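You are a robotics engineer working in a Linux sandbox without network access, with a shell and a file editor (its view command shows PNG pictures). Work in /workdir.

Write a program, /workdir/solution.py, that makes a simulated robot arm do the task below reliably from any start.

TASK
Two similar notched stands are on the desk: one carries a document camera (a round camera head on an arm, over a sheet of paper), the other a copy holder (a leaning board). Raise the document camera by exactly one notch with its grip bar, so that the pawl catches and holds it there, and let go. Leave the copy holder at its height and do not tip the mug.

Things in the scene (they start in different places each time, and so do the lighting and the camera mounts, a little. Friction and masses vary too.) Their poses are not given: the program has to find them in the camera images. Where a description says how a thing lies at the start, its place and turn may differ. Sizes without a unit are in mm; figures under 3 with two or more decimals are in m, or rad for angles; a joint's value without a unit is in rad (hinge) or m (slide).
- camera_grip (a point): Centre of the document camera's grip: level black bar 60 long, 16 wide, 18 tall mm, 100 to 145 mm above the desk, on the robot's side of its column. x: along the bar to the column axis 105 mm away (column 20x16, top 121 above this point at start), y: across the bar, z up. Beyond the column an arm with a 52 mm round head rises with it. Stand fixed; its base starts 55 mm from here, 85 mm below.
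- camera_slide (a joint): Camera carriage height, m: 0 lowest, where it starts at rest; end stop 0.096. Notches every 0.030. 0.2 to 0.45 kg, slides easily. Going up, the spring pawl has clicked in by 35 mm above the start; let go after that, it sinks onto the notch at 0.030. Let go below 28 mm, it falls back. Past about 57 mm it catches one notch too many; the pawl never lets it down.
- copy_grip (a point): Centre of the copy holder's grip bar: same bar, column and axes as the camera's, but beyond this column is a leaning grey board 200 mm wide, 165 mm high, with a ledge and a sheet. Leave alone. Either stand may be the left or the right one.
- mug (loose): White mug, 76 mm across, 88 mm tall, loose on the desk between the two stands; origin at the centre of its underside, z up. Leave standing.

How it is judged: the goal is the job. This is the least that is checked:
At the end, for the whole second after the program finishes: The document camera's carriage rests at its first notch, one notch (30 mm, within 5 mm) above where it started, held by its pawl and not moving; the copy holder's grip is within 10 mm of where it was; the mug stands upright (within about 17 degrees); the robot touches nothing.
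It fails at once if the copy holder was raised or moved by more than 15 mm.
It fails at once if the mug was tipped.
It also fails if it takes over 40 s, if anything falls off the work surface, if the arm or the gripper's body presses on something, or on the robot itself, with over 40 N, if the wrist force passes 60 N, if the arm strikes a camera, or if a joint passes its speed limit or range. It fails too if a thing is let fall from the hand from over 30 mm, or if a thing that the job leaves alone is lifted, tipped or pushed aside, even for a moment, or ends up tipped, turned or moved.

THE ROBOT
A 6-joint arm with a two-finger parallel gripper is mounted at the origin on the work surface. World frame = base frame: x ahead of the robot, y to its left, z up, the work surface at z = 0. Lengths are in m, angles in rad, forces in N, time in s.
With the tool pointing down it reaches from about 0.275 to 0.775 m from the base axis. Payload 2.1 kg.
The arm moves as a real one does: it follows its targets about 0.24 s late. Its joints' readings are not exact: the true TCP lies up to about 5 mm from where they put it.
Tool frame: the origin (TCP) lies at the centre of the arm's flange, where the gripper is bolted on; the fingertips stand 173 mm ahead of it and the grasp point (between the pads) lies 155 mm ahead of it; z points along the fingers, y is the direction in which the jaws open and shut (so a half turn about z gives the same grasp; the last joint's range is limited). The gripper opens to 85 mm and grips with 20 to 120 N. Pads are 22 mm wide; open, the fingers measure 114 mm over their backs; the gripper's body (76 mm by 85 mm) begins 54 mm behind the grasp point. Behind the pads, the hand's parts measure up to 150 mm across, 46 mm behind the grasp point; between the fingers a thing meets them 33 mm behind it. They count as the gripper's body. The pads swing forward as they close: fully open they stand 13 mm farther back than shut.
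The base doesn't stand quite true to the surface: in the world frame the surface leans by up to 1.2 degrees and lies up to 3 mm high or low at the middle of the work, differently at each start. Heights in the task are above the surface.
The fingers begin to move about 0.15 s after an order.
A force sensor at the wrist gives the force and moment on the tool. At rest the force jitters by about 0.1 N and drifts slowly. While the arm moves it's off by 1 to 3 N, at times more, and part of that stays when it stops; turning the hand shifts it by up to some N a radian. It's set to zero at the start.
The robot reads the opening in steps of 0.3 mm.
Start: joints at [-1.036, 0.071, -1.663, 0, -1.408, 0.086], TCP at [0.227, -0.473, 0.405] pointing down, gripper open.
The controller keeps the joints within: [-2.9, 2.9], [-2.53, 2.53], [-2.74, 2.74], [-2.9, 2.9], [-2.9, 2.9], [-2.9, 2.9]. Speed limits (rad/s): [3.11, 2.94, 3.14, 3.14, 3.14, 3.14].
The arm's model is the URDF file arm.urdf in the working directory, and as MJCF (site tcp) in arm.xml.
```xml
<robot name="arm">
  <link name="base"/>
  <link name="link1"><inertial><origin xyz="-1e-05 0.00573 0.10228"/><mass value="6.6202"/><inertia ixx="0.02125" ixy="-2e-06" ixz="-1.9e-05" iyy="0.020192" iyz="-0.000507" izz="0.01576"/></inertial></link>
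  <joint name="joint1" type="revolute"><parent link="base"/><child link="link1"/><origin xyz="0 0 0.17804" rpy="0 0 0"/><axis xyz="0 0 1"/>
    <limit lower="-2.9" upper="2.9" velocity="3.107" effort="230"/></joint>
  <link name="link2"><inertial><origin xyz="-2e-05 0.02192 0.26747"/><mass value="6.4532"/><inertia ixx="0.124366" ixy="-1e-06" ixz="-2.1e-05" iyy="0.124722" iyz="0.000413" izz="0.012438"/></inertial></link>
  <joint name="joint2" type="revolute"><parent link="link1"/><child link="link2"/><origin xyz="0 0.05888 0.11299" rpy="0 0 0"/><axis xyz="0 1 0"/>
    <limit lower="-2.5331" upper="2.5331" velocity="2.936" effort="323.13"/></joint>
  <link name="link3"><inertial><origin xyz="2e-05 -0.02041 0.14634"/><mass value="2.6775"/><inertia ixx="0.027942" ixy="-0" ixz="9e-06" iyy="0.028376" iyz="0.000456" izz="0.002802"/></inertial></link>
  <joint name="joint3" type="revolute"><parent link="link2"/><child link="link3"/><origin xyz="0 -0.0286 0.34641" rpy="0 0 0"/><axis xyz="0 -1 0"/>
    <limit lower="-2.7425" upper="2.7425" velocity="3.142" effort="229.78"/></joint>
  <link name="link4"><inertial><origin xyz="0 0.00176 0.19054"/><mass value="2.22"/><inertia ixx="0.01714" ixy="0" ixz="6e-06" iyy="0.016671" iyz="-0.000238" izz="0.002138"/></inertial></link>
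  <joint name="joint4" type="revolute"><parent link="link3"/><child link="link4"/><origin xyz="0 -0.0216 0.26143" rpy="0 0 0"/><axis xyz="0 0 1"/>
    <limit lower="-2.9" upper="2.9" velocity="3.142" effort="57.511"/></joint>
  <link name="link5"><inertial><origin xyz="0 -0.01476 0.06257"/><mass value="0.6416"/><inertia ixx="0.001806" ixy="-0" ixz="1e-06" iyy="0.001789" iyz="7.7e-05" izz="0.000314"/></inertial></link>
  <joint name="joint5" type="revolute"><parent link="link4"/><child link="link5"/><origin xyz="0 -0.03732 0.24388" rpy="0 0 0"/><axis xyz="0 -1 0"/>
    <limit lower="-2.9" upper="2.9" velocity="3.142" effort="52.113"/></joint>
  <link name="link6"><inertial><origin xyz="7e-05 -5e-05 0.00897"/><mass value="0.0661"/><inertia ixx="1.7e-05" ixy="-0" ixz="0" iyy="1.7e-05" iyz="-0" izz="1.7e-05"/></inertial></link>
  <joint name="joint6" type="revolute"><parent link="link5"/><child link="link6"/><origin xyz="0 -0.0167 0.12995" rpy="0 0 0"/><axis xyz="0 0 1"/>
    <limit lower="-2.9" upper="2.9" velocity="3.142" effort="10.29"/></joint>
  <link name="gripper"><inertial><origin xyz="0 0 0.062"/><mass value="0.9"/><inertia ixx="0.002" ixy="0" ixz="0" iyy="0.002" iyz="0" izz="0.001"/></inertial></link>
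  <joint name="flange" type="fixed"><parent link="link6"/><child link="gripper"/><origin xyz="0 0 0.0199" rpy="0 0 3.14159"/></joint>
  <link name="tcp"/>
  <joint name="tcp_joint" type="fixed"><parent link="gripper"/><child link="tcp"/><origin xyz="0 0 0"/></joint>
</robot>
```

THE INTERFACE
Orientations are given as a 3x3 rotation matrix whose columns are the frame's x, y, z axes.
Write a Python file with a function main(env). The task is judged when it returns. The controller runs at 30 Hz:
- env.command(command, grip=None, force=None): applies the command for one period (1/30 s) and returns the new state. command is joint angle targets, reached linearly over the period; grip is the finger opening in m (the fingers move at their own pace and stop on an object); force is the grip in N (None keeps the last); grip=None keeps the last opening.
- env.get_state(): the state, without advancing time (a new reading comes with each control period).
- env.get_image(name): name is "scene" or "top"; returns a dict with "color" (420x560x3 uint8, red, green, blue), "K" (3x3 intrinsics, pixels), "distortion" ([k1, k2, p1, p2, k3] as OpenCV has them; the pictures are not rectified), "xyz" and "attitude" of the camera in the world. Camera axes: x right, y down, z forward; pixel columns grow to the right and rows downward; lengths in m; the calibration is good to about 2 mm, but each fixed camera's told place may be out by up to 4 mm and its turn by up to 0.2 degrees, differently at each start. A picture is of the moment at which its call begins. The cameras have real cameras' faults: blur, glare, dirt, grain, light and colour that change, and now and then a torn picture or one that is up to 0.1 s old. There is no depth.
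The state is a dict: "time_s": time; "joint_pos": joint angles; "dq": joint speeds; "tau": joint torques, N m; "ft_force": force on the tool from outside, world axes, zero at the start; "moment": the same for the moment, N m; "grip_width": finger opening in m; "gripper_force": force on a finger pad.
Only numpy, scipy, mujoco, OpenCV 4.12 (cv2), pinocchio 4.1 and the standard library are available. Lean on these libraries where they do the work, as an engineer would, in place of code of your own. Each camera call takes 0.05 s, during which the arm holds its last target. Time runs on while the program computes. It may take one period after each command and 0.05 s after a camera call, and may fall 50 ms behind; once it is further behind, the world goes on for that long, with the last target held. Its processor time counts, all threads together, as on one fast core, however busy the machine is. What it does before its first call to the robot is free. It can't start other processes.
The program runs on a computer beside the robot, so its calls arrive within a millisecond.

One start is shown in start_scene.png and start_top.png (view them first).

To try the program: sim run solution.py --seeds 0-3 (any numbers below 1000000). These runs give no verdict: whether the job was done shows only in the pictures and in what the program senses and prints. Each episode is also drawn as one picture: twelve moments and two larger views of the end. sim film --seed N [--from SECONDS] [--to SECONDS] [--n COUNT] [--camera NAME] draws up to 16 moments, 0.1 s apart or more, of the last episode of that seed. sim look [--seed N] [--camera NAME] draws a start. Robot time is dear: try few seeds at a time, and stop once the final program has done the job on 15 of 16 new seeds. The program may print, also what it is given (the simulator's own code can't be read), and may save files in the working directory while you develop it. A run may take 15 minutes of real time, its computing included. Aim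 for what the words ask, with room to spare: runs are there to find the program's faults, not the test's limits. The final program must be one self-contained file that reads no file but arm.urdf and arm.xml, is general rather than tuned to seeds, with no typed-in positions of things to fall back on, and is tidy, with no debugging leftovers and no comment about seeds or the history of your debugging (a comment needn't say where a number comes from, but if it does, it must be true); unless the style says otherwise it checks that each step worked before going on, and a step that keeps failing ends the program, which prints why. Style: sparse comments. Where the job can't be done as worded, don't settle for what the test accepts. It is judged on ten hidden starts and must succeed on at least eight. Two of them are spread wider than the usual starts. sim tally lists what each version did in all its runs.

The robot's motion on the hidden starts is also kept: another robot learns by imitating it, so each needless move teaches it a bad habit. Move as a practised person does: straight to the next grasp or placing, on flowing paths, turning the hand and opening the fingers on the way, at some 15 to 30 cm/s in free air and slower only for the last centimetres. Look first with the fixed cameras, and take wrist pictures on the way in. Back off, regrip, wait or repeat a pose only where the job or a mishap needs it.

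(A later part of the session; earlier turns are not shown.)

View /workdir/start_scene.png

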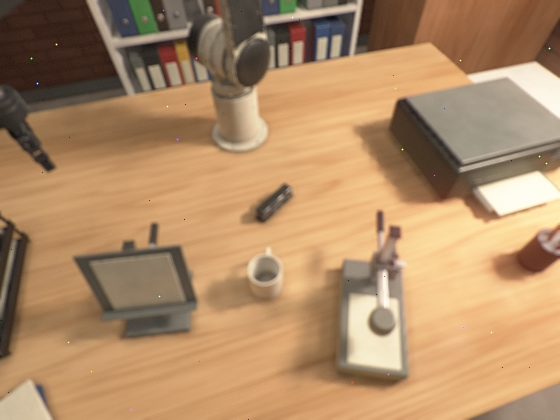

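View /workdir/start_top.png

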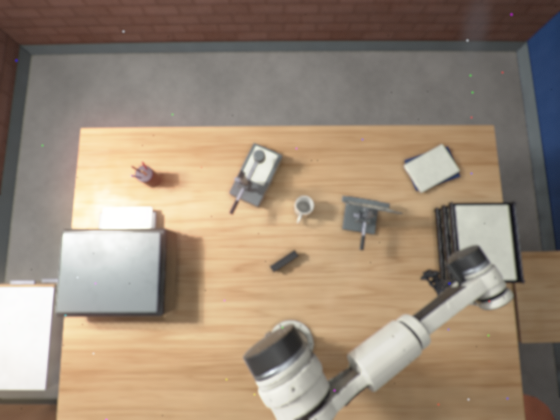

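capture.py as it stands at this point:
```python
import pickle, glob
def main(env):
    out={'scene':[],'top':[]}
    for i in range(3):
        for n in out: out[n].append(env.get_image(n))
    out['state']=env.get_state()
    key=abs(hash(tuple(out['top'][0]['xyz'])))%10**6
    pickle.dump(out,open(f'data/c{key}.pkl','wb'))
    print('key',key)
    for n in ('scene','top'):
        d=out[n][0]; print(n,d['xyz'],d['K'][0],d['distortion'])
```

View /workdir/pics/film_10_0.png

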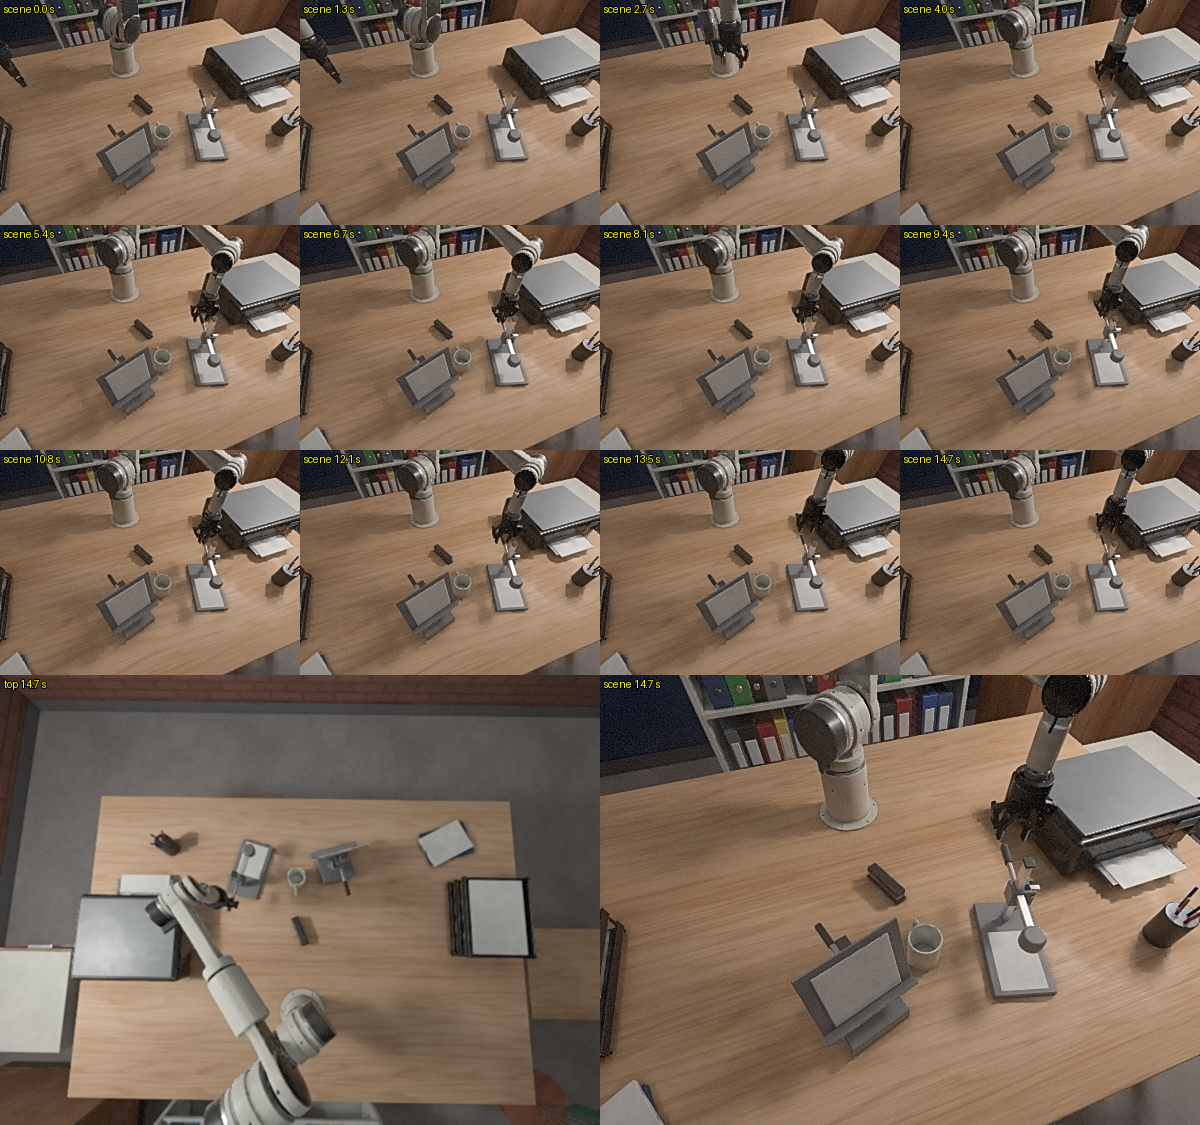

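```bash
cd /workdir; cat > solution.py <<'E'
"""Raise the document camera by one notch: find its grip bar, lift past the click, set it down on the pawl."""
import cv2
import mujoco
import numpy as np
from scipy.interpolate import BSpline
from scipy.spatial.transform import Rotation

cv2.setNumThreads(1)

DT = 1 / 30
UP = np.array([0.0, 0.0, 1.0])
GRASP_DEPTH = 0.155
GRIP_FORCE = 20
OPENING = 0.046
BAR_WIDTH = 0.016
GRIP_HEIGHTS = (0.085, 0.16)
CROSSING_HEIGHT = 0.31  # keeps the fingertips above the copy holder
NOTCH = 0.030
LIFT = 0.046  # midway between the click and the next notch's catch
LIGHT, WARMTH = 0, 1


class Failure(Exception):
    pass


def rot_z(yaw):
    c, s = np.cos(yaw), np.sin(yaw)
    return np.array([[c, -s, 0], [s, c, 0], [0, 0, 1]])


def ease(u):
    u = np.clip(u, 0, 1)
    return u**3 * (10 - 15 * u + 6 * u**2)


class View:
    """Undistorted median of three pictures, as log brightness and log red/blue."""

    def __init__(self, env, name):
        shots = [env.get_image(name) for _ in range(3)]
        self.K, self.origin, self.R, distortion = (
            np.array(shots[0][key]) for key in ("K", "xyz", "attitude", "distortion"))
        rgb = np.median([shot["color"] for shot in shots], axis=0).astype(np.uint8)
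        rgb = cv2.undistort(cv2.medianBlur(rgb, 3), self.K, distortion)
        rgb = cv2.GaussianBlur(rgb.astype(np.float32), (0, 0), 0.6) + 10
        self.maps = np.log(rgb.mean(axis=2)), 1.5 * np.log(rgb[..., 0] / rgb[..., 2])

    def sample(self, channel, points):
        p = (points - self.origin) @ (self.R @ self.K.T)
        pixels = (p[..., :2] / p[..., 2:]).astype(np.float32)
        return cv2.remap(self.maps[channel], pixels, None, cv2.INTER_LINEAR, borderMode=cv2.BORDER_REPLICATE)

    def on_plane(self, pixels, z):
        rays = np.c_[pixels, np.ones(len(pixels))] @ (self.R @ np.linalg.inv(self.K)).T
        return self.at_height(self.origin + rays, z)

    def at_height(self, poses, z):
        """The same points or poses, slid along their lines of sight to height z."""
        moved = poses.copy()
        rays = poses[..., :3] - self.origin
        moved[..., :3] = self.origin + rays * (z - self.origin[2]) / rays[..., 2:]
        return moved


def sides(half_width, x0, x1, z, count):
    return [(x, side * half_width, z, 0, side, 0) for side in (-1, 1) for x in np.linspace(x0, x1, count)]


def end(x, facing, half_width, z, count):
    return [(x, y, z, facing, 0, 0) for y in np.linspace(-half_width, half_width, count)]


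def ring(x, z, radius, angles):
    return [(x + radius * c, radius * s, z, c, s, 0) for c, s in zip(np.cos(angles), np.sin(angles))]


# The document camera in its grip's frame: channel, sign of outside minus inside, weight,
# and outline points in mm with their outward normals.
OUTLINES = {
    "bar": (LIGHT, 1, 2.0, sides(9, -24, 22, 0, 6)),
    "tip": (LIGHT, 1, 0.7, end(-31, -1, 3, 0, 2)),
    "head": (LIGHT, 1, 0.7, ring(230, 0, 27, np.linspace(-2.4, 2.4, 10))),
    "cap": (LIGHT, 1, 0.5, ring(105, 118, 13, np.arange(8) * np.pi / 4)),
    "paper_sides": (LIGHT, -1, 2.0, sides(53, 155, 285, -84, 7)),
    "paper_ends": (LIGHT, -1, 1.5, end(145, -1, 45, -84, 6) + end(295, 1, 45, -84, 6)),
    "base": (WARMTH, 1, 1.0, sides(70, 65, 295, -88, 6) + end(55, -1, 60, -88, 4)),
}


def match(view, poses, gap, parts=tuple(OUTLINES)):
    """Contrast, -1 to 1, from gap mm inside to gap mm outside the outlines, for each (x, y, z, yaw)."""
    c, s = np.cos(poses[:, 3:]), np.sin(poses[:, 3:])
    scores, weights = [], []
    for part in parts:
        channel, sign, weight, outline = OUTLINES[part]
        points, normals = np.hsplit(np.array(outline), 2)
        x, y, z = np.r_[points + gap * normals, points - gap * normals].T / 1000
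        world = poses[:, None, :3] + np.stack(np.broadcast_arrays(c * x - s * y, s * x + c * y, z), axis=-1)
        outside, inside = np.hsplit(view.sample(channel, world), 2)
        scores.append(np.tanh(sign * (outside - inside) / 0.4).mean(axis=1))
        weights.append(weight)
    return np.average(scores, axis=0, weights=weights)


def best(view, poses, count, parts=tuple(OUTLINES)):
    return poses[np.argsort(-match(view, poses, 8, parts))[:count]]


def search(top, scene):
    """Try the stand at every thin dark spot within reach, and keep what suits both views best."""
    ridges = cv2.morphologyEx(top.maps[LIGHT], cv2.MORPH_BLACKHAT, np.ones((9, 9), np.uint8))
    rows, cols = np.nonzero(ridges > 0.12)
    points = top.on_plane(np.c_[cols, rows], np.mean(GRIP_HEIGHTS))
    reach = np.hypot(points[:, 0], points[:, 1])
    points = points[(reach > 0.25) & (reach < 0.8) & (points[:, 0] > 0.15) & ((rows + cols) % 2 == 0)]
    if len(points) == 0:
        raise Failure("nothing like a grip bar is in view")
    poses = [best(top, np.c_[points, np.full(len(points), yaw)], 300, ["bar"]) for yaw in np.linspace(-1.3, 1.3, 53)]
    poses = best(top, np.concatenate(poses), 300)
    poses = np.concatenate([top.at_height(poses, z) for z in np.linspace(*GRIP_HEIGHTS, 13)])
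    return poses[np.argmax(match(top, poses, 8) + match(scene, poses, 8))]


def refine(view, pose):
    """Fit place and turn in one view, at a fixed height."""
    grid = np.mgrid[-2:3, -2:3, -2:3].reshape(3, -1).T
    for step, gap in ((0.003, 7), (0.002, 5), (0.001, 4), (0.0005, 4)):
        along, across, turn = (grid * [step, step, 5 * step]).T
        shift = np.c_[along, across - 0.1 * turn, np.zeros(len(grid))] @ rot_z(pose[3]).T
        poses = pose + np.c_[shift, turn]
        pose = poses[np.argmax(match(view, poses, gap))]
    return pose


def triangulate(views, poses):
    rays = [pose[:3] - view.origin for view, pose in zip(views, poses)]
    normal_to = [np.eye(3) - np.outer(ray, ray) / (ray @ ray) for ray in rays]
    point = np.linalg.solve(sum(normal_to), sum(n @ view.origin for n, view in zip(normal_to, views)))
    miss = sum(np.linalg.norm(n @ (point - view.origin)) for n, view in zip(normal_to, views))
    return np.r_[point, np.mean([pose[3] for pose in poses])], miss


def locate(env):
    """The grip's pose, and that pose as the scene camera alone has it."""
    for _ in range(3):
        views = View(env, "top"), View(env, "scene")
        pose = search(*views)
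        fits = pose, pose
        for _ in range(3):
            fits = [refine(view, view.at_height(fit, pose[2])) for view, fit in zip(views, fits)]
            pose, miss = triangulate(views, fits)
        score = np.mean([match(view, fit[None], 4) for view, fit in zip(views, fits)])
        print(f"grip at {pose.round(3)}, match {score:.2f}, views {miss * 1000:.1f} mm apart")
        if score > 0.28 and miss < 0.018:
            return pose, fits[1]
    raise Failure("the document camera was not found in both views")


def seen_rise(env, pose):
    """How far the bar and head stand above pose in the scene camera's view."""
    rises = np.arange(-0.01, 0.1, 0.001)
    scores = match(View(env, "scene"), pose + np.outer(rises, [0, 0, 1, 0]), 5, ["bar", "tip", "head"])
    return rises[np.argmax(scores)]


class Arm:
    """Moves the grasp point with the hand pointing down."""

    def __init__(self, env):
        self.env = env
        self.model = mujoco.MjModel.from_xml_path("arm.xml")
        self.data = mujoco.MjData(self.model)
        self.state = env.get_state()
        self.q = np.array(self.state["joint_pos"])
        self.target, R = self.forward(self.q)
        self.yaw = np.arctan2(R[1, 0], R[0, 0])

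    def forward(self, q):
        self.data.qpos[:] = q
        mujoco.mj_kinematics(self.model, self.data)
        R = self.data.site_xmat[0].reshape(3, 3).copy()
        return self.data.site_xpos[0] + GRASP_DEPTH * R[:, 2], R

    @property
    def position(self):
        return self.forward(self.state["joint_pos"])[0]

    @property
    def force(self):
        return np.array(self.state["ft_force"])

    @property
    def width(self):
        return self.state["grip_width"]

    @property
    def holding(self):
        return abs(self.width - BAR_WIDTH) < 0.003 and self.state["gripper_force"] > 0.6 * GRIP_FORCE

    def step(self, target=None, grip=None):
        if target is not None:
            self.target = np.array(target)
        attitude = rot_z(self.yaw) @ np.diag([1, -1, -1])
        jac = np.zeros((6, 6))
        for _ in range(3):
            point, R = self.forward(self.q)
            mujoco.mj_comPos(self.model, self.data)
            mujoco.mj_jac(self.model, self.data, jac[:3], jac[3:], point, self.model.site_bodyid[0])
            error = np.r_[self.target - point, Rotation.from_matrix(attitude @ R.T).as_rotvec()]
            self.q = self.q + np.linalg.solve(jac.T @ jac + 1e-5 * np.eye(6), jac.T @ error)
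        self.state = self.env.command(self.q, grip=grip, force=GRIP_FORCE)

    def wait(self, done, seconds):
        for _ in range(round(seconds / DT)):
            if done():
                return True
            self.step()
        return done()

    def glide(self, z, seconds, until=lambda: False):
        """Move straight up or down to height z; True if until() cut it short."""
        start = self.target
        for u in np.linspace(0, 1, round(seconds / DT) + 1)[1:]:
            if until():
                return True
            self.step(start + ease(u) * (z - start[2]) * UP)
        return False

    def sweep(self, corners, yaw):
        """Follow a path with rounded corners, turning the hand and setting the fingers on the way."""
        count = len(corners)
        knots = np.r_[0, 0, np.arange(count), count - 1, count - 1]
        path = BSpline(knots, [self.target, *corners], 2)(np.linspace(0, count - 1, 600))
        along = np.r_[0, np.cumsum(np.linalg.norm(np.diff(path, axis=0), axis=1))]
        left = along[-1] - along
        speed = np.minimum(np.min([np.sqrt(1.2 * along), np.sqrt(0.5 * left), 0.04 + 1.8 * left], axis=0), 0.29)
        times = np.r_[0, np.cumsum(2 * np.diff(along) / (speed[1:] + speed[:-1]))]
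        start_yaw, start_width, start_force = self.yaw, self.width, self.force
        for t in np.arange(DT, times[-1] + DT, DT):
            share = ease(np.interp(t, times, along) / (0.85 * along[-1]))
            self.yaw = start_yaw + share * (yaw - start_yaw)
            self.step([np.interp(t, times, axis) for axis in path.T], start_width + share * (OPENING - start_width))
            if np.linalg.norm(self.force - start_force) > 20:
                self.step(self.position)
                return False
        return True


def route(start, grip):
    """Corners of the way to the grip; it arches only when the copy holder stands between."""
    height = CROSSING_HEIGHT if grip[1] * start[1] < 0 else start[2]
    return [np.r_[(0.75 * start + 0.25 * grip)[:2], height], np.r_[grip[:2], height], grip + 0.05 * UP, grip]


def grasp(arm):
    """Close on the bar, giving way sideways so that the hand centres on it."""
    across = rot_z(arm.yaw)[:, 1]
    free, opening = arm.force, OPENING
    for _ in range(round(4 / DT)):
        push = abs((arm.force - free) @ across)
        strain = (arm.position - arm.target) @ across
        if arm.holding and abs(strain) < 0.0008:
            break
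        if arm.width < BAR_WIDTH / 2:
            break
        opening = max(opening - (0.04 if push < 5 else 0.01) * DT, 0)
        give = strain if push > 4 or arm.holding else 0
        arm.step(arm.target + give * across, opening)
    arm.step(grip=0)
    return arm.holding


def raise_one_notch(arm):
    """Lift past the click and ease back down; True once the pawl is felt to take the weight."""
    bottom, unloaded = arm.position[2], arm.force[2]

    def rise():
        return arm.position[2] - bottom

    def jammed():
        return arm.force[2] < unloaded - 30

    if not arm.glide(bottom + LIFT, 1.0, jammed):
        arm.wait(lambda: rise() > LIFT - 0.005 or jammed(), 1.0)
    peak, hanging = rise(), arm.force[2]

    def seated():
        return arm.force[2] > hanging + 7

    felt = arm.glide(bottom + NOTCH - 0.001, 0.8, seated) or arm.wait(seated, 0.4)
    while not felt and arm.target[2] > bottom - 0.002:
        arm.step(arm.target - 0.006 * DT * UP)
        felt = seated()
    print(f"lifted {peak * 1000:.1f} mm, set down at {rise() * 1000:.1f} mm")
    return felt and abs(rise() - NOTCH) < 0.006


def let_go(arm):
    arm.step(np.r_[arm.target[:2], arm.position[2]], OPENING)
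    if not arm.wait(lambda: arm.width > BAR_WIDTH + 0.008, 1.5):
        raise Failure("the fingers did not open")
    arm.glide(arm.target[2] + 0.065, 0.7)
    arm.wait(lambda: arm.target[2] - arm.position[2] < 0.005, 0.6)


def run(env):
    arm = Arm(env)
    home, home_yaw = arm.target, arm.yaw
    for tries_left in (1, 0):
        pose, scene_pose = locate(env)
        yaw = home_yaw + (pose[3] - home_yaw + np.pi / 2) % np.pi - np.pi / 2
        corners = route(home, pose[:3])
        if not arm.sweep(corners, yaw):
            arm.glide(arm.target[2] + 0.03, 0.5)
            raise Failure("the hand met something on the way to the grip")
        held = grasp(arm)
        caught = held and raise_one_notch(arm)
        let_go(arm)
        rise = seen_rise(env, scene_pose)
        print(f"bar held: {held}, pawl felt: {caught}, seen {rise * 1000:.0f} mm up")
        if held and abs(rise - NOTCH) < 0.012:
            return
        if caught or rise > NOTCH / 2:
            raise Failure("the picture does not show the carriage at its first notch")
        if tries_left and not arm.sweep([corners[1], corners[0], home], home_yaw):
            raise Failure("the hand met something while clearing the view")
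    raise Failure("the carriage is still down after two tries")


def main(env):
    try:
        run(env)
        print("done: the document camera rests on its first notch")
    except Failure as reason:
        print(f"stopped: {reason}")
E
sim run capture.py --seeds 100-123 | grep -c key
cat > ev2.py <<'E'
import pickle,time,sys,glob,numpy as np,cv2
import solution as S
np.set_printoptions(precision=3,suppress=True,linewidth=200)
class E:
    def __init__(s,d): s.d=d; s.i=0
    def get_image(s,n): s.i+=1; return s.d[n][s.i%3]
tiles=[]
for f in sorted(glob.glob('data/[cs]*.pkl')):
    e=E(pickle.load(open(f,'rb'))); t=time.process_time(); print(f,end=' ')
    pose,sp=S.locate(e); t=time.process_time()-t
    V=S.View(e,'top'),S.View(e,'scene')
    # runner-up: search again with the true stand's neighbourhood excluded
    m=S.match
    S.match=lambda v,p,g,parts=tuple(S.OUTLINES): m(v,p,g,parts)-2*(np.linalg.norm(p[:,:2]-pose[:2],axis=1)<.06)
    o=S.search(*V); S.match=m
    print('      t %.2f rise0 %.0f runner-up %.2f'%(t,S.seen_rise(e,sp)*1e3,np.mean([m(v,S.refine(v,o)[None],4) for v in V])))
    if 'data/c' in f:
      for n,v,h in zip(('top','scene'),V,(55,110)):
        s=e.d[n][0]; im=cv2.undistort(s['color'],s['K'],np.array(s['distortion']))[...,::-1]
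        pr=lambda P:(lambda p:p[...,:2]/p[...,2:])((P-v.origin)@v.R@v.K.T)
        c=pr(pose[:3]+S.rot_z(pose[3])@[.13,0,-.02]); k=120/h
        M=np.array([[k,0,120-k*c[0]],[0,k,120-k*c[1]]]); im=cv2.warpAffine(np.ascontiguousarray(im),M,(240,240),flags=cv2.INTER_CUBIC)
        for o in S.OUTLINES.values():
            for u in pr(pose[:3]+np.array(o[3])[:,:3]/1000@S.rot_z(pose[3]).T):
                cv2.circle(im,tuple(np.round((M@np.r_[u,1])*8).astype(int).tolist()),5,(0,255,0),-1,cv2.LINE_AA,3)
        tiles.append(im)
cv2.imwrite('pics/fit.png',np.vstack([np.hstack(tiles[i:i+8]) for i in range(0,48,8)]))
for f in glob.glob('data/log*'):
    _,_,a,b=pickle.load(open(f,'rb')); mk=lambda a:E(dict(zip(('top','scene'),zip(*a))))
    print(S.seen_rise(mk(b),S.locate(mk(a))[1]))
E
python ev2.py
```

View /workdir/pics/fit.png

```text
24
data/c114405.pkl grip at [ 0.525 -0.284  0.108 -0.215], match 0.48, views 3.1 mm apart
      t 0.32 rise0 -0 runner-up 0.27
data/c198504.pkl grip at [ 0.533 -0.242  0.123  0.163], match 0.59, views 6.9 mm apart
      t 0.33 rise0 2 runner-up 0.25
data/c204469.pkl grip at [ 0.578  0.291  0.108 -0.359], match 0.55, views 1.4 mm apart
      t 0.32 rise0 -1 runner-up 0.26
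data/c23464.pkl grip at [ 0.575  0.212  0.128 -0.11 ], match 0.55, views 4.4 mm apart
      t 0.34 rise0 -2 runner-up 0.27
data/c307996.pkl grip at [ 0.57   0.228  0.11  -0.235], match 0.47, views 2.6 mm apart
      t 0.32 rise0 1 runner-up 0.26
data/c333507.pkl grip at [ 0.572  0.272  0.112 -0.116], match 0.54, views 1.6 mm apart
      t 0.32 rise0 -1 runner-up 0.29
data/c352477.pkl grip at [ 0.535 -0.268  0.143 -0.14 ], match 0.53, views 9.8 mm apart
      t 0.30 rise0 -1 runner-up 0.26
data/c36091.pkl grip at [0.525 0.223 0.134 0.089], match 0.46, views 8.5 mm apart
      t 0.33 rise0 -0 runner-up 0.26
data/c379391.pkl grip at [ 0.529 -0.151  0.137  0.476], match 0.65, views 0.3 mm apart
      t 0.32 rise0 -2 runner-up 0.27
data/c390876.pkl grip at [ 0.438 -0.165  0.117 -0.749], match 0.40, views 0.3 mm apart
      t 0.32 rise0 -0 runner-up 0.25
data/c409077.pkl grip at [ 0.579 -0.324  0.11   0.289], match 0.54, views 9.5 mm apart
      t 0.33 rise0 -0 runner-up 0.27
data/c412779.pkl grip at [ 0.429  0.196  0.145 -0.314], match 0.60, views 5.5 mm apart
      t 0.34 rise0 -2 runner-up 0.31
data/c52000.pkl grip at [0.458 0.187 0.119 0.094], match 0.59, views 3.4 mm apart
      t 0.37 rise0 -2 runner-up 0.22
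data/c529724.pkl grip at [0.548 0.26  0.111 0.095], match 0.51, views 7.4 mm apart
      t 0.32 rise0 -2 runner-up 0.18
data/c59113.pkl grip at [0.528 0.194 0.134 0.191], match 0.60, views 4.6 mm apart
      t 0.32 rise0 -1 runner-up 0.27
data/c604358.pkl grip at [0.468 0.186 0.13  0.125], match 0.62, views 1.9 mm apart
      t 0.37 rise0 -2 runner-up 0.25
data/c645820.pkl grip at [ 0.574  0.305  0.097 -0.3  ], match 0.56, views 1.5 mm apart
      t 0.35 rise0 1 runner-up 0.30
data/c687784.pkl grip at [ 0.586 -0.291  0.105 -0.03 ], match 0.55, views 2.4 mm apart
      t 0.32 rise0 -2 runner-up 0.28
data/c714830.pkl grip at [ 0.475 -0.183  0.124  0.115], match 0.57, views 1.3 mm apart
      t 0.31 rise0 3 runner-up 0.28
data/c745043.pkl grip at [ 0.154 -0.507  0.154 -0.151], match 0.18, views 6.6 mm apart
grip at [ 0.154 -0.507  0.154 -0.151], match 0.18, views 6.6 mm apart
grip at [ 0.154 -0.507  0.154 -0.151], match 0.18, views 6.6 mm apart
Traceback (most recent call last):
  File "/workdir/ev2.py", line 10, in <module>
    pose,sp=S.locate(e); t=time.process_time()-t
            ~~~~~~~~^^^
  File "/workdir/solution.py", line 157, in locate
    raise Failure("the document camera was not found in both views")
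solution.Failure: the document camera was not found in both views
```

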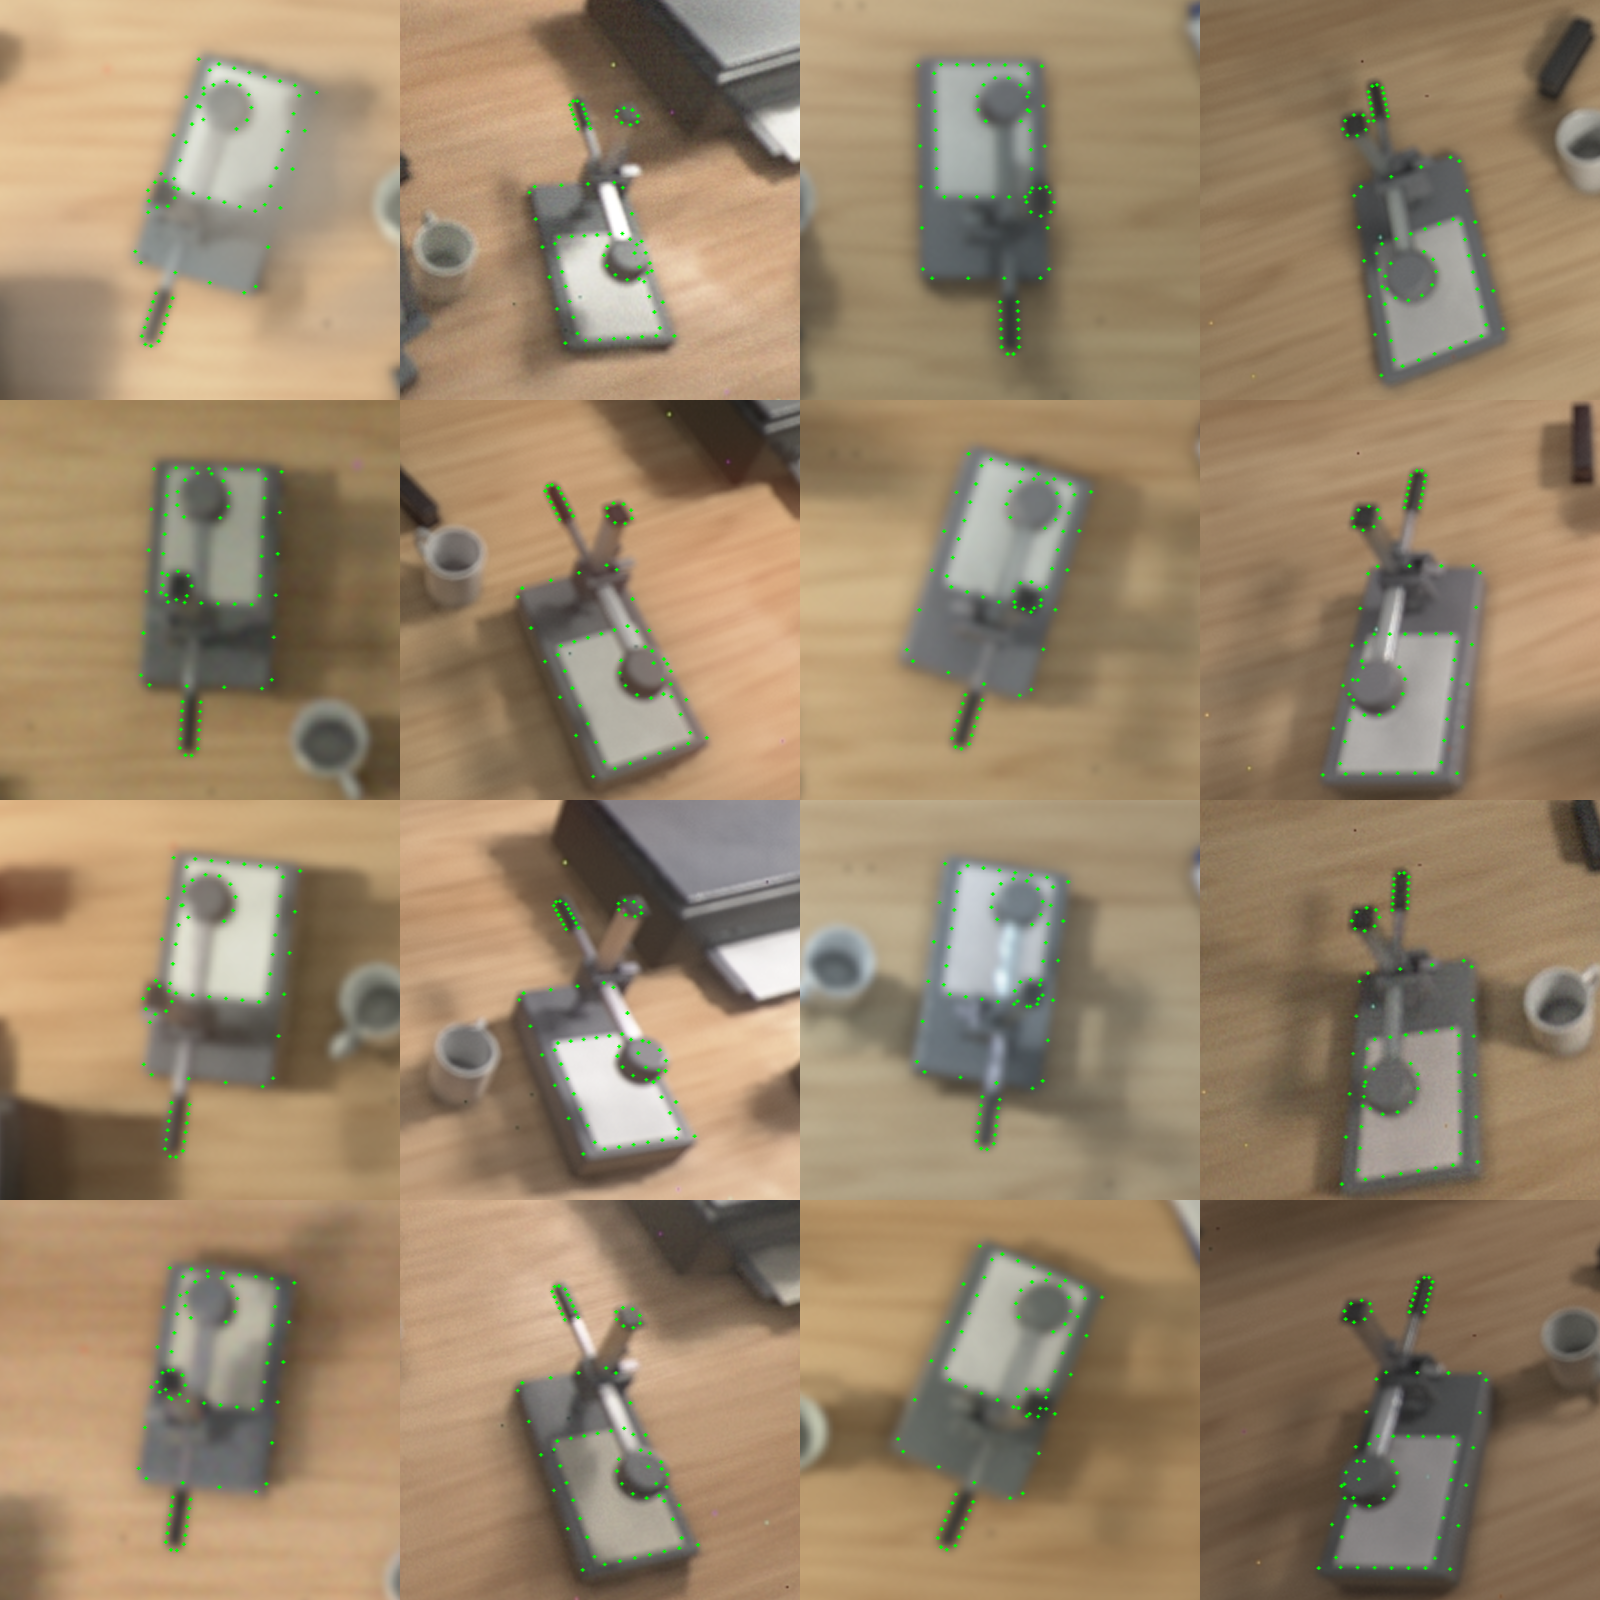

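```bash
cd /workdir; python - <<'E'
import pickle,cv2,numpy as np
r=[]
for k in ('745043','390876'):
    d=pickle.load(open(f'data/c{k}.pkl','rb'))
    r.append(np.hstack([cv2.resize(d['top'][0]['color'][90:300,150:430,::-1],(840,630),interpolation=cv2.INTER_CUBIC),cv2.resize(d['scene'][0]['color'][...,::-1],(840,630))]))
cv2.imwrite('pics/z.png',np.vstack(r))
E
```

View /workdir/pics/z.png

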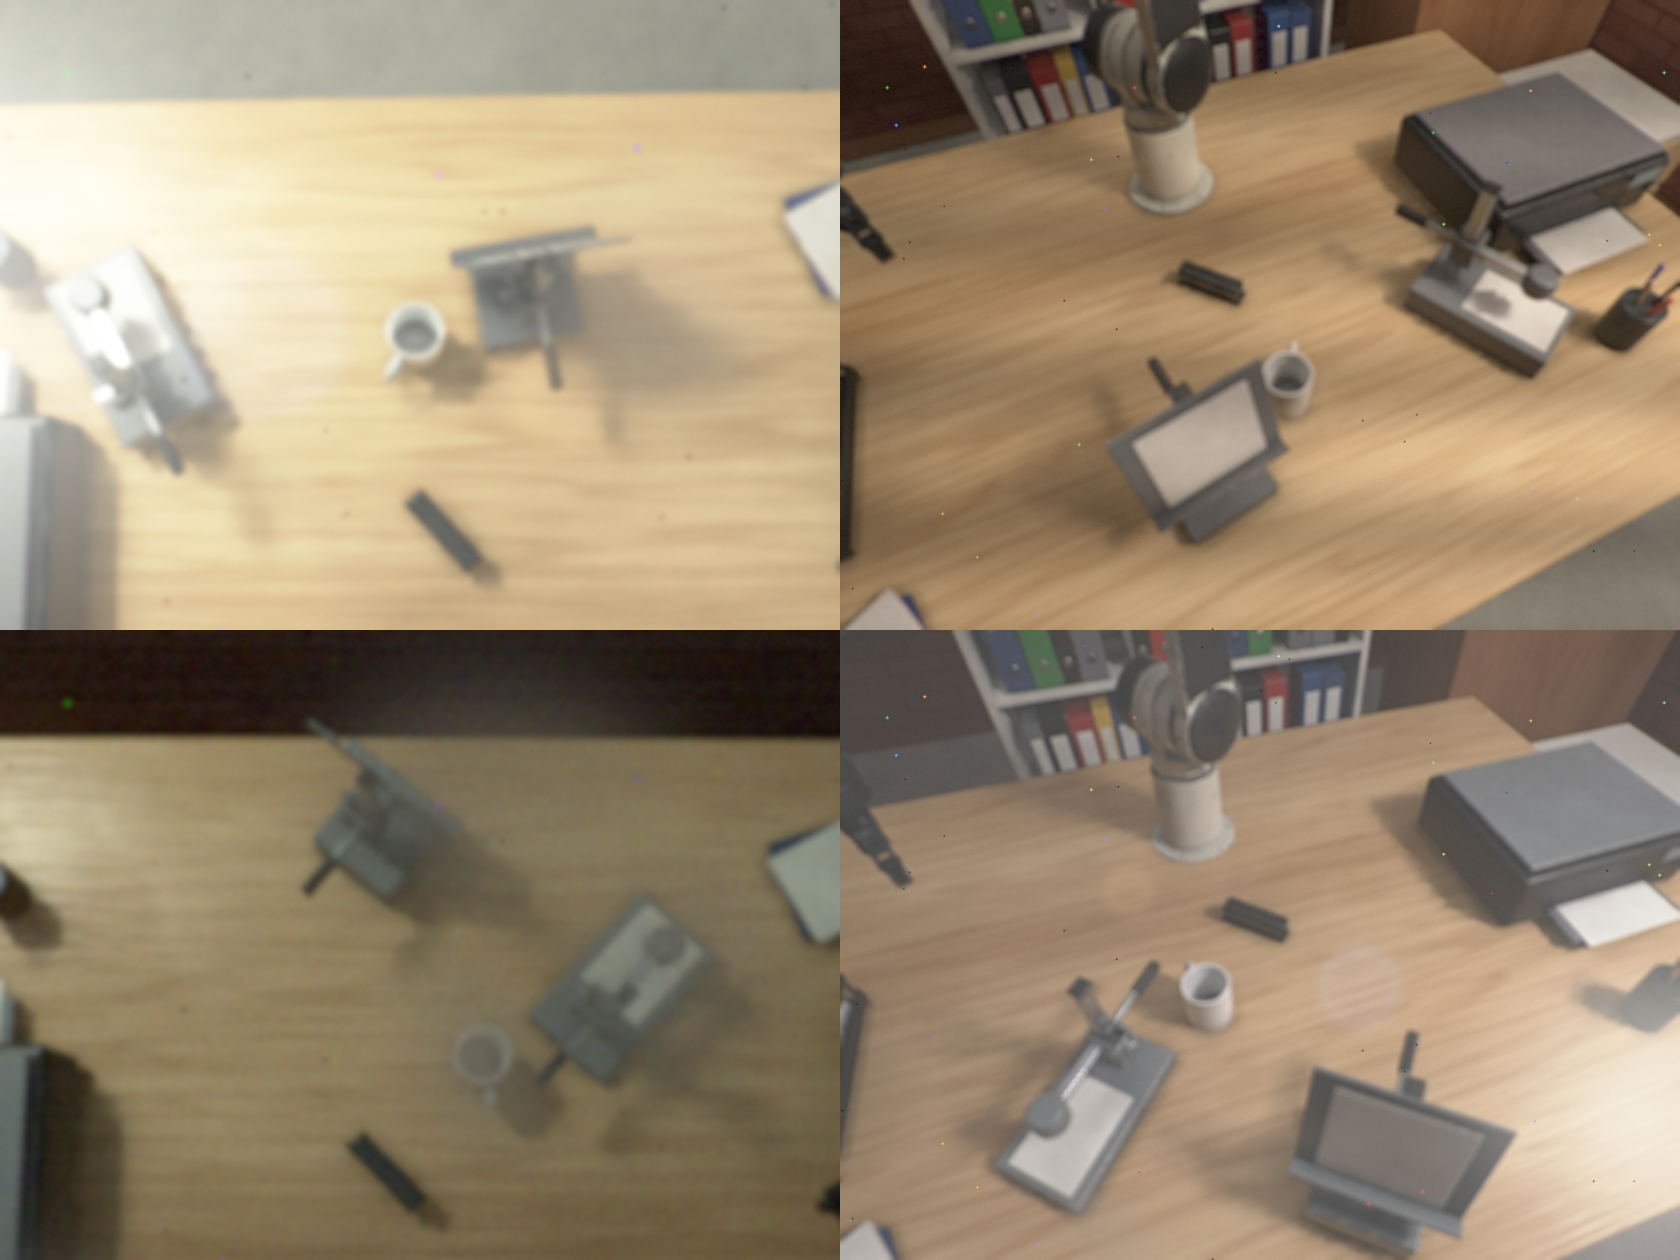

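```bash
cd /workdir; python - <<'E'
s=open('solution.py').read()
def rep(a,b):
    global s
    assert s.count(a)==1,a
    s=s.replace(a,b)
rep('''class View:
    """Undistorted median of three pictures, as log brightness and log red/blue."""
''','''def local_contrast(image):
    detail = image - cv2.GaussianBlur(image, (0, 0), 10)
    return detail / np.sqrt(cv2.GaussianBlur(detail**2, (0, 0), 10) + 0.05**2)


class View:
    """Undistorted median of three pictures, as local contrast of brightness and of red/blue."""
''')
rep("self.maps = np.log(rgb.mean(axis=2)), 1.5 * np.log(rgb[..., 0] / rgb[..., 2])","self.maps = [local_contrast(np.log(m)) for m in (rgb.mean(axis=2), rgb[..., 0] / rgb[..., 2])]")
rep("(outside - inside) / 0.4","(outside - inside) / 1.5")
a=s.index("def search("); b=s.index("def refine(")
s=s[:a]+'''def candidates(view):
    """Likely poses, found by trying the stand at every thin dark spot within reach."""
    ridges = cv2.morphologyEx(view.maps[LIGHT], cv2.MORPH_BLACKHAT, np.ones((11, 11), np.uint8))
    rows, cols = np.nonzero(ridges > 1.0)
    points = view.on_plane(np.c_[cols, rows], np.mean(GRIP_HEIGHTS))
    reach = np.hypot(points[:, 0], points[:, 1])
    points = points[(reach > 0.25) & (reach < 0.8) & (points[:, 0] > 0.15) & ((rows + cols) % 2 == 0)][:30000]
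    if len(points) == 0:
        raise Failure("nothing like a grip bar is in view")
    poses = [best(view, np.c_[points, np.full(len(points), yaw)], 300, ["bar"]) for yaw in np.linspace(-1.3, 1.3, 53)]
    poses = best(view, np.concatenate(poses), 150)
    return np.concatenate([view.at_height(poses, z) for z in np.linspace(*GRIP_HEIGHTS, 13)])


def search(*views):
    poses = np.concatenate([candidates(view) for view in views])
    return poses[np.argmax(sum(match(view, poses, 8) for view in views))]


'''+s[b:]
rep('''it arches only when the copy holder stands between."""
    height = CROSSING_HEIGHT if grip[1] * start[1] < 0 else start[2]''','''it arches only where the copy holder could stand between."""
    height = np.interp(abs(grip[1] - start[1]), [0.27, 0.38], [start[2], CROSSING_HEIGHT])''')
rep("route(home, pose[:3])","route(home, pose[:3] + GRASP_ABOVE * UP)")
rep("GRIP_FORCE = 20\n","GRASP_ABOVE = 0.004  # keeps the fingertips high beside the mug\nGRIP_FORCE = 20\n")
open('solution.py','w').write(s)
E
python ev2.py | paste - - 
```

View /workdir/pics/fit.png

```text
data/c114405.pkl grip at [ 0.525 -0.284  0.108 -0.216], match 0.68, views 3.9 mm apart	      t 0.61 rise0 -0 runner-up 0.33
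data/c198504.pkl grip at [ 0.532 -0.241  0.123  0.161], match 0.70, views 6.7 mm apart	      t 0.52 rise0 2 runner-up 0.31
data/c204469.pkl grip at [ 0.578  0.291  0.108 -0.36 ], match 0.69, views 1.8 mm apart	      t 0.53 rise0 -0 runner-up 0.35
data/c23464.pkl grip at [ 0.574  0.212  0.128 -0.106], match 0.64, views 4.4 mm apart	      t 0.52 rise0 -1 runner-up 0.32
data/c307996.pkl grip at [ 0.57   0.228  0.11  -0.232], match 0.68, views 2.4 mm apart	      t 0.47 rise0 1 runner-up 0.38
data/c333507.pkl grip at [ 0.572  0.272  0.111 -0.112], match 0.64, views 1.6 mm apart	      t 0.58 rise0 -0 runner-up 0.36
data/c352477.pkl grip at [ 0.535 -0.268  0.142 -0.139], match 0.65, views 9.9 mm apart	      t 0.51 rise0 -0 runner-up 0.33
data/c36091.pkl grip at [0.525 0.223 0.134 0.089], match 0.62, views 8.5 mm apart	      t 0.47 rise0 -0 runner-up 0.38
data/c379391.pkl grip at [ 0.529 -0.151  0.137  0.475], match 0.78, views 0.2 mm apart	      t 0.54 rise0 -2 runner-up 0.34
data/c390876.pkl grip at [ 0.438 -0.165  0.117 -0.749], match 0.63, views 0.3 mm apart	      t 0.50 rise0 -1 runner-up 0.35
data/c409077.pkl grip at [ 0.578 -0.324  0.111  0.288], match 0.65, views 8.8 mm apart	      t 0.58 rise0 -0 runner-up 0.31
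data/c412779.pkl grip at [ 0.429  0.196  0.146 -0.313], match 0.74, views 6.3 mm apart	      t 0.64 rise0 -1 runner-up 0.39
data/c52000.pkl grip at [0.458 0.187 0.119 0.091], match 0.69, views 4.0 mm apart	      t 0.60 rise0 -2 runner-up 0.29
data/c529724.pkl grip at [0.548 0.26  0.111 0.096], match 0.60, views 7.4 mm apart	      t 0.55 rise0 -3 runner-up 0.32
data/c59113.pkl grip at [0.527 0.194 0.133 0.19 ], match 0.68, views 4.3 mm apart	      t 0.61 rise0 -0 runner-up 0.34
data/c604358.pkl grip at [0.467 0.186 0.131 0.125], match 0.70, views 1.9 mm apart	      t 0.65 rise0 -2 runner-up 0.33
data/c645820.pkl grip at [ 0.575  0.305  0.097 -0.299], match 0.64, views 1.6 mm apart	      t 0.58 rise0 2 runner-up 0.36
data/c687784.pkl grip at [ 0.586 -0.291  0.105 -0.031], match 0.62, views 2.2 mm apart	      t 0.59 rise0 -1 runner-up 0.32
data/c714830.pkl grip at [ 0.475 -0.183  0.123  0.113], match 0.72, views 1.0 mm apart	      t 0.57 rise0 4 runner-up 0.36
data/c745043.pkl grip at [0.41  0.329 0.139 0.489], match 0.48, views 5.6 mm apart	      t 0.56 rise0 -3 runner-up 0.27
data/c775000.pkl grip at [ 0.473  0.333  0.125 -0.391], match 0.59, views 9.0 mm apart	      t 0.58 rise0 2 runner-up 0.32
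data/c946721.pkl grip at [0.546 0.221 0.109 0.19 ], match 0.64, views 1.0 mm apart	      t 0.61 rise0 -0 runner-up 0.36
data/c973651.pkl grip at [ 0.448 -0.326  0.121  0.261], match 0.70, views 2.9 mm apart	      t 0.61 rise0 5 runner-up 0.36
data/c993234.pkl grip at [0.574 0.172 0.107 0.119], match 0.68, views 2.9 mm apart	      t 0.57 rise0 -1 runner-up 0.34
data/s0.pkl grip at [ 0.434  0.289  0.106 -0.269], match 0.66, views 2.6 mm apart	      t 0.57 rise0 -0 runner-up 0.26
data/s1.pkl grip at [ 0.405 -0.277  0.093  0.012], match 0.70, views 4.2 mm apart	      t 0.57 rise0 2 runner-up 0.34
data/s2.pkl grip at [ 0.485  0.156  0.144 -0.04 ], match 0.70, views 0.8 mm apart	      t 0.63 rise0 -2 runner-up 0.38
data/s3.pkl grip at [ 0.426 -0.225  0.136 -0.303], match 0.72, views 2.6 mm apart	      t 0.59 rise0 -2 runner-up 0.37
data/s4.pkl grip at [ 0.429  0.319  0.146 -0.125], match 0.58, views 0.6 mm apart	      t 0.61 rise0 -0 runner-up 0.37
data/s5.pkl grip at [ 0.454 -0.246  0.112 -0.161], match 0.70, views 2.0 mm apart	      t 0.60 rise0 3 runner-up 0.37
data/s6.pkl grip at [ 0.526  0.234  0.116 -0.097], match 0.68, views 2.5 mm apart	      t 0.58 rise0 -1 runner-up 0.34
data/s7.pkl grip at [ 0.342 -0.258  0.133 -0.394], match 0.70, views 1.8 mm apart	      t 0.60 rise0 -1 runner-up 0.35
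grip at [ 0.434  0.289  0.106 -0.27 ], match 0.66, views 2.4 mm apart	0.02699999999999997
grip at [ 0.405 -0.277  0.093  0.012], match 0.70, views 4.2 mm apart	0.031999999999999966
```

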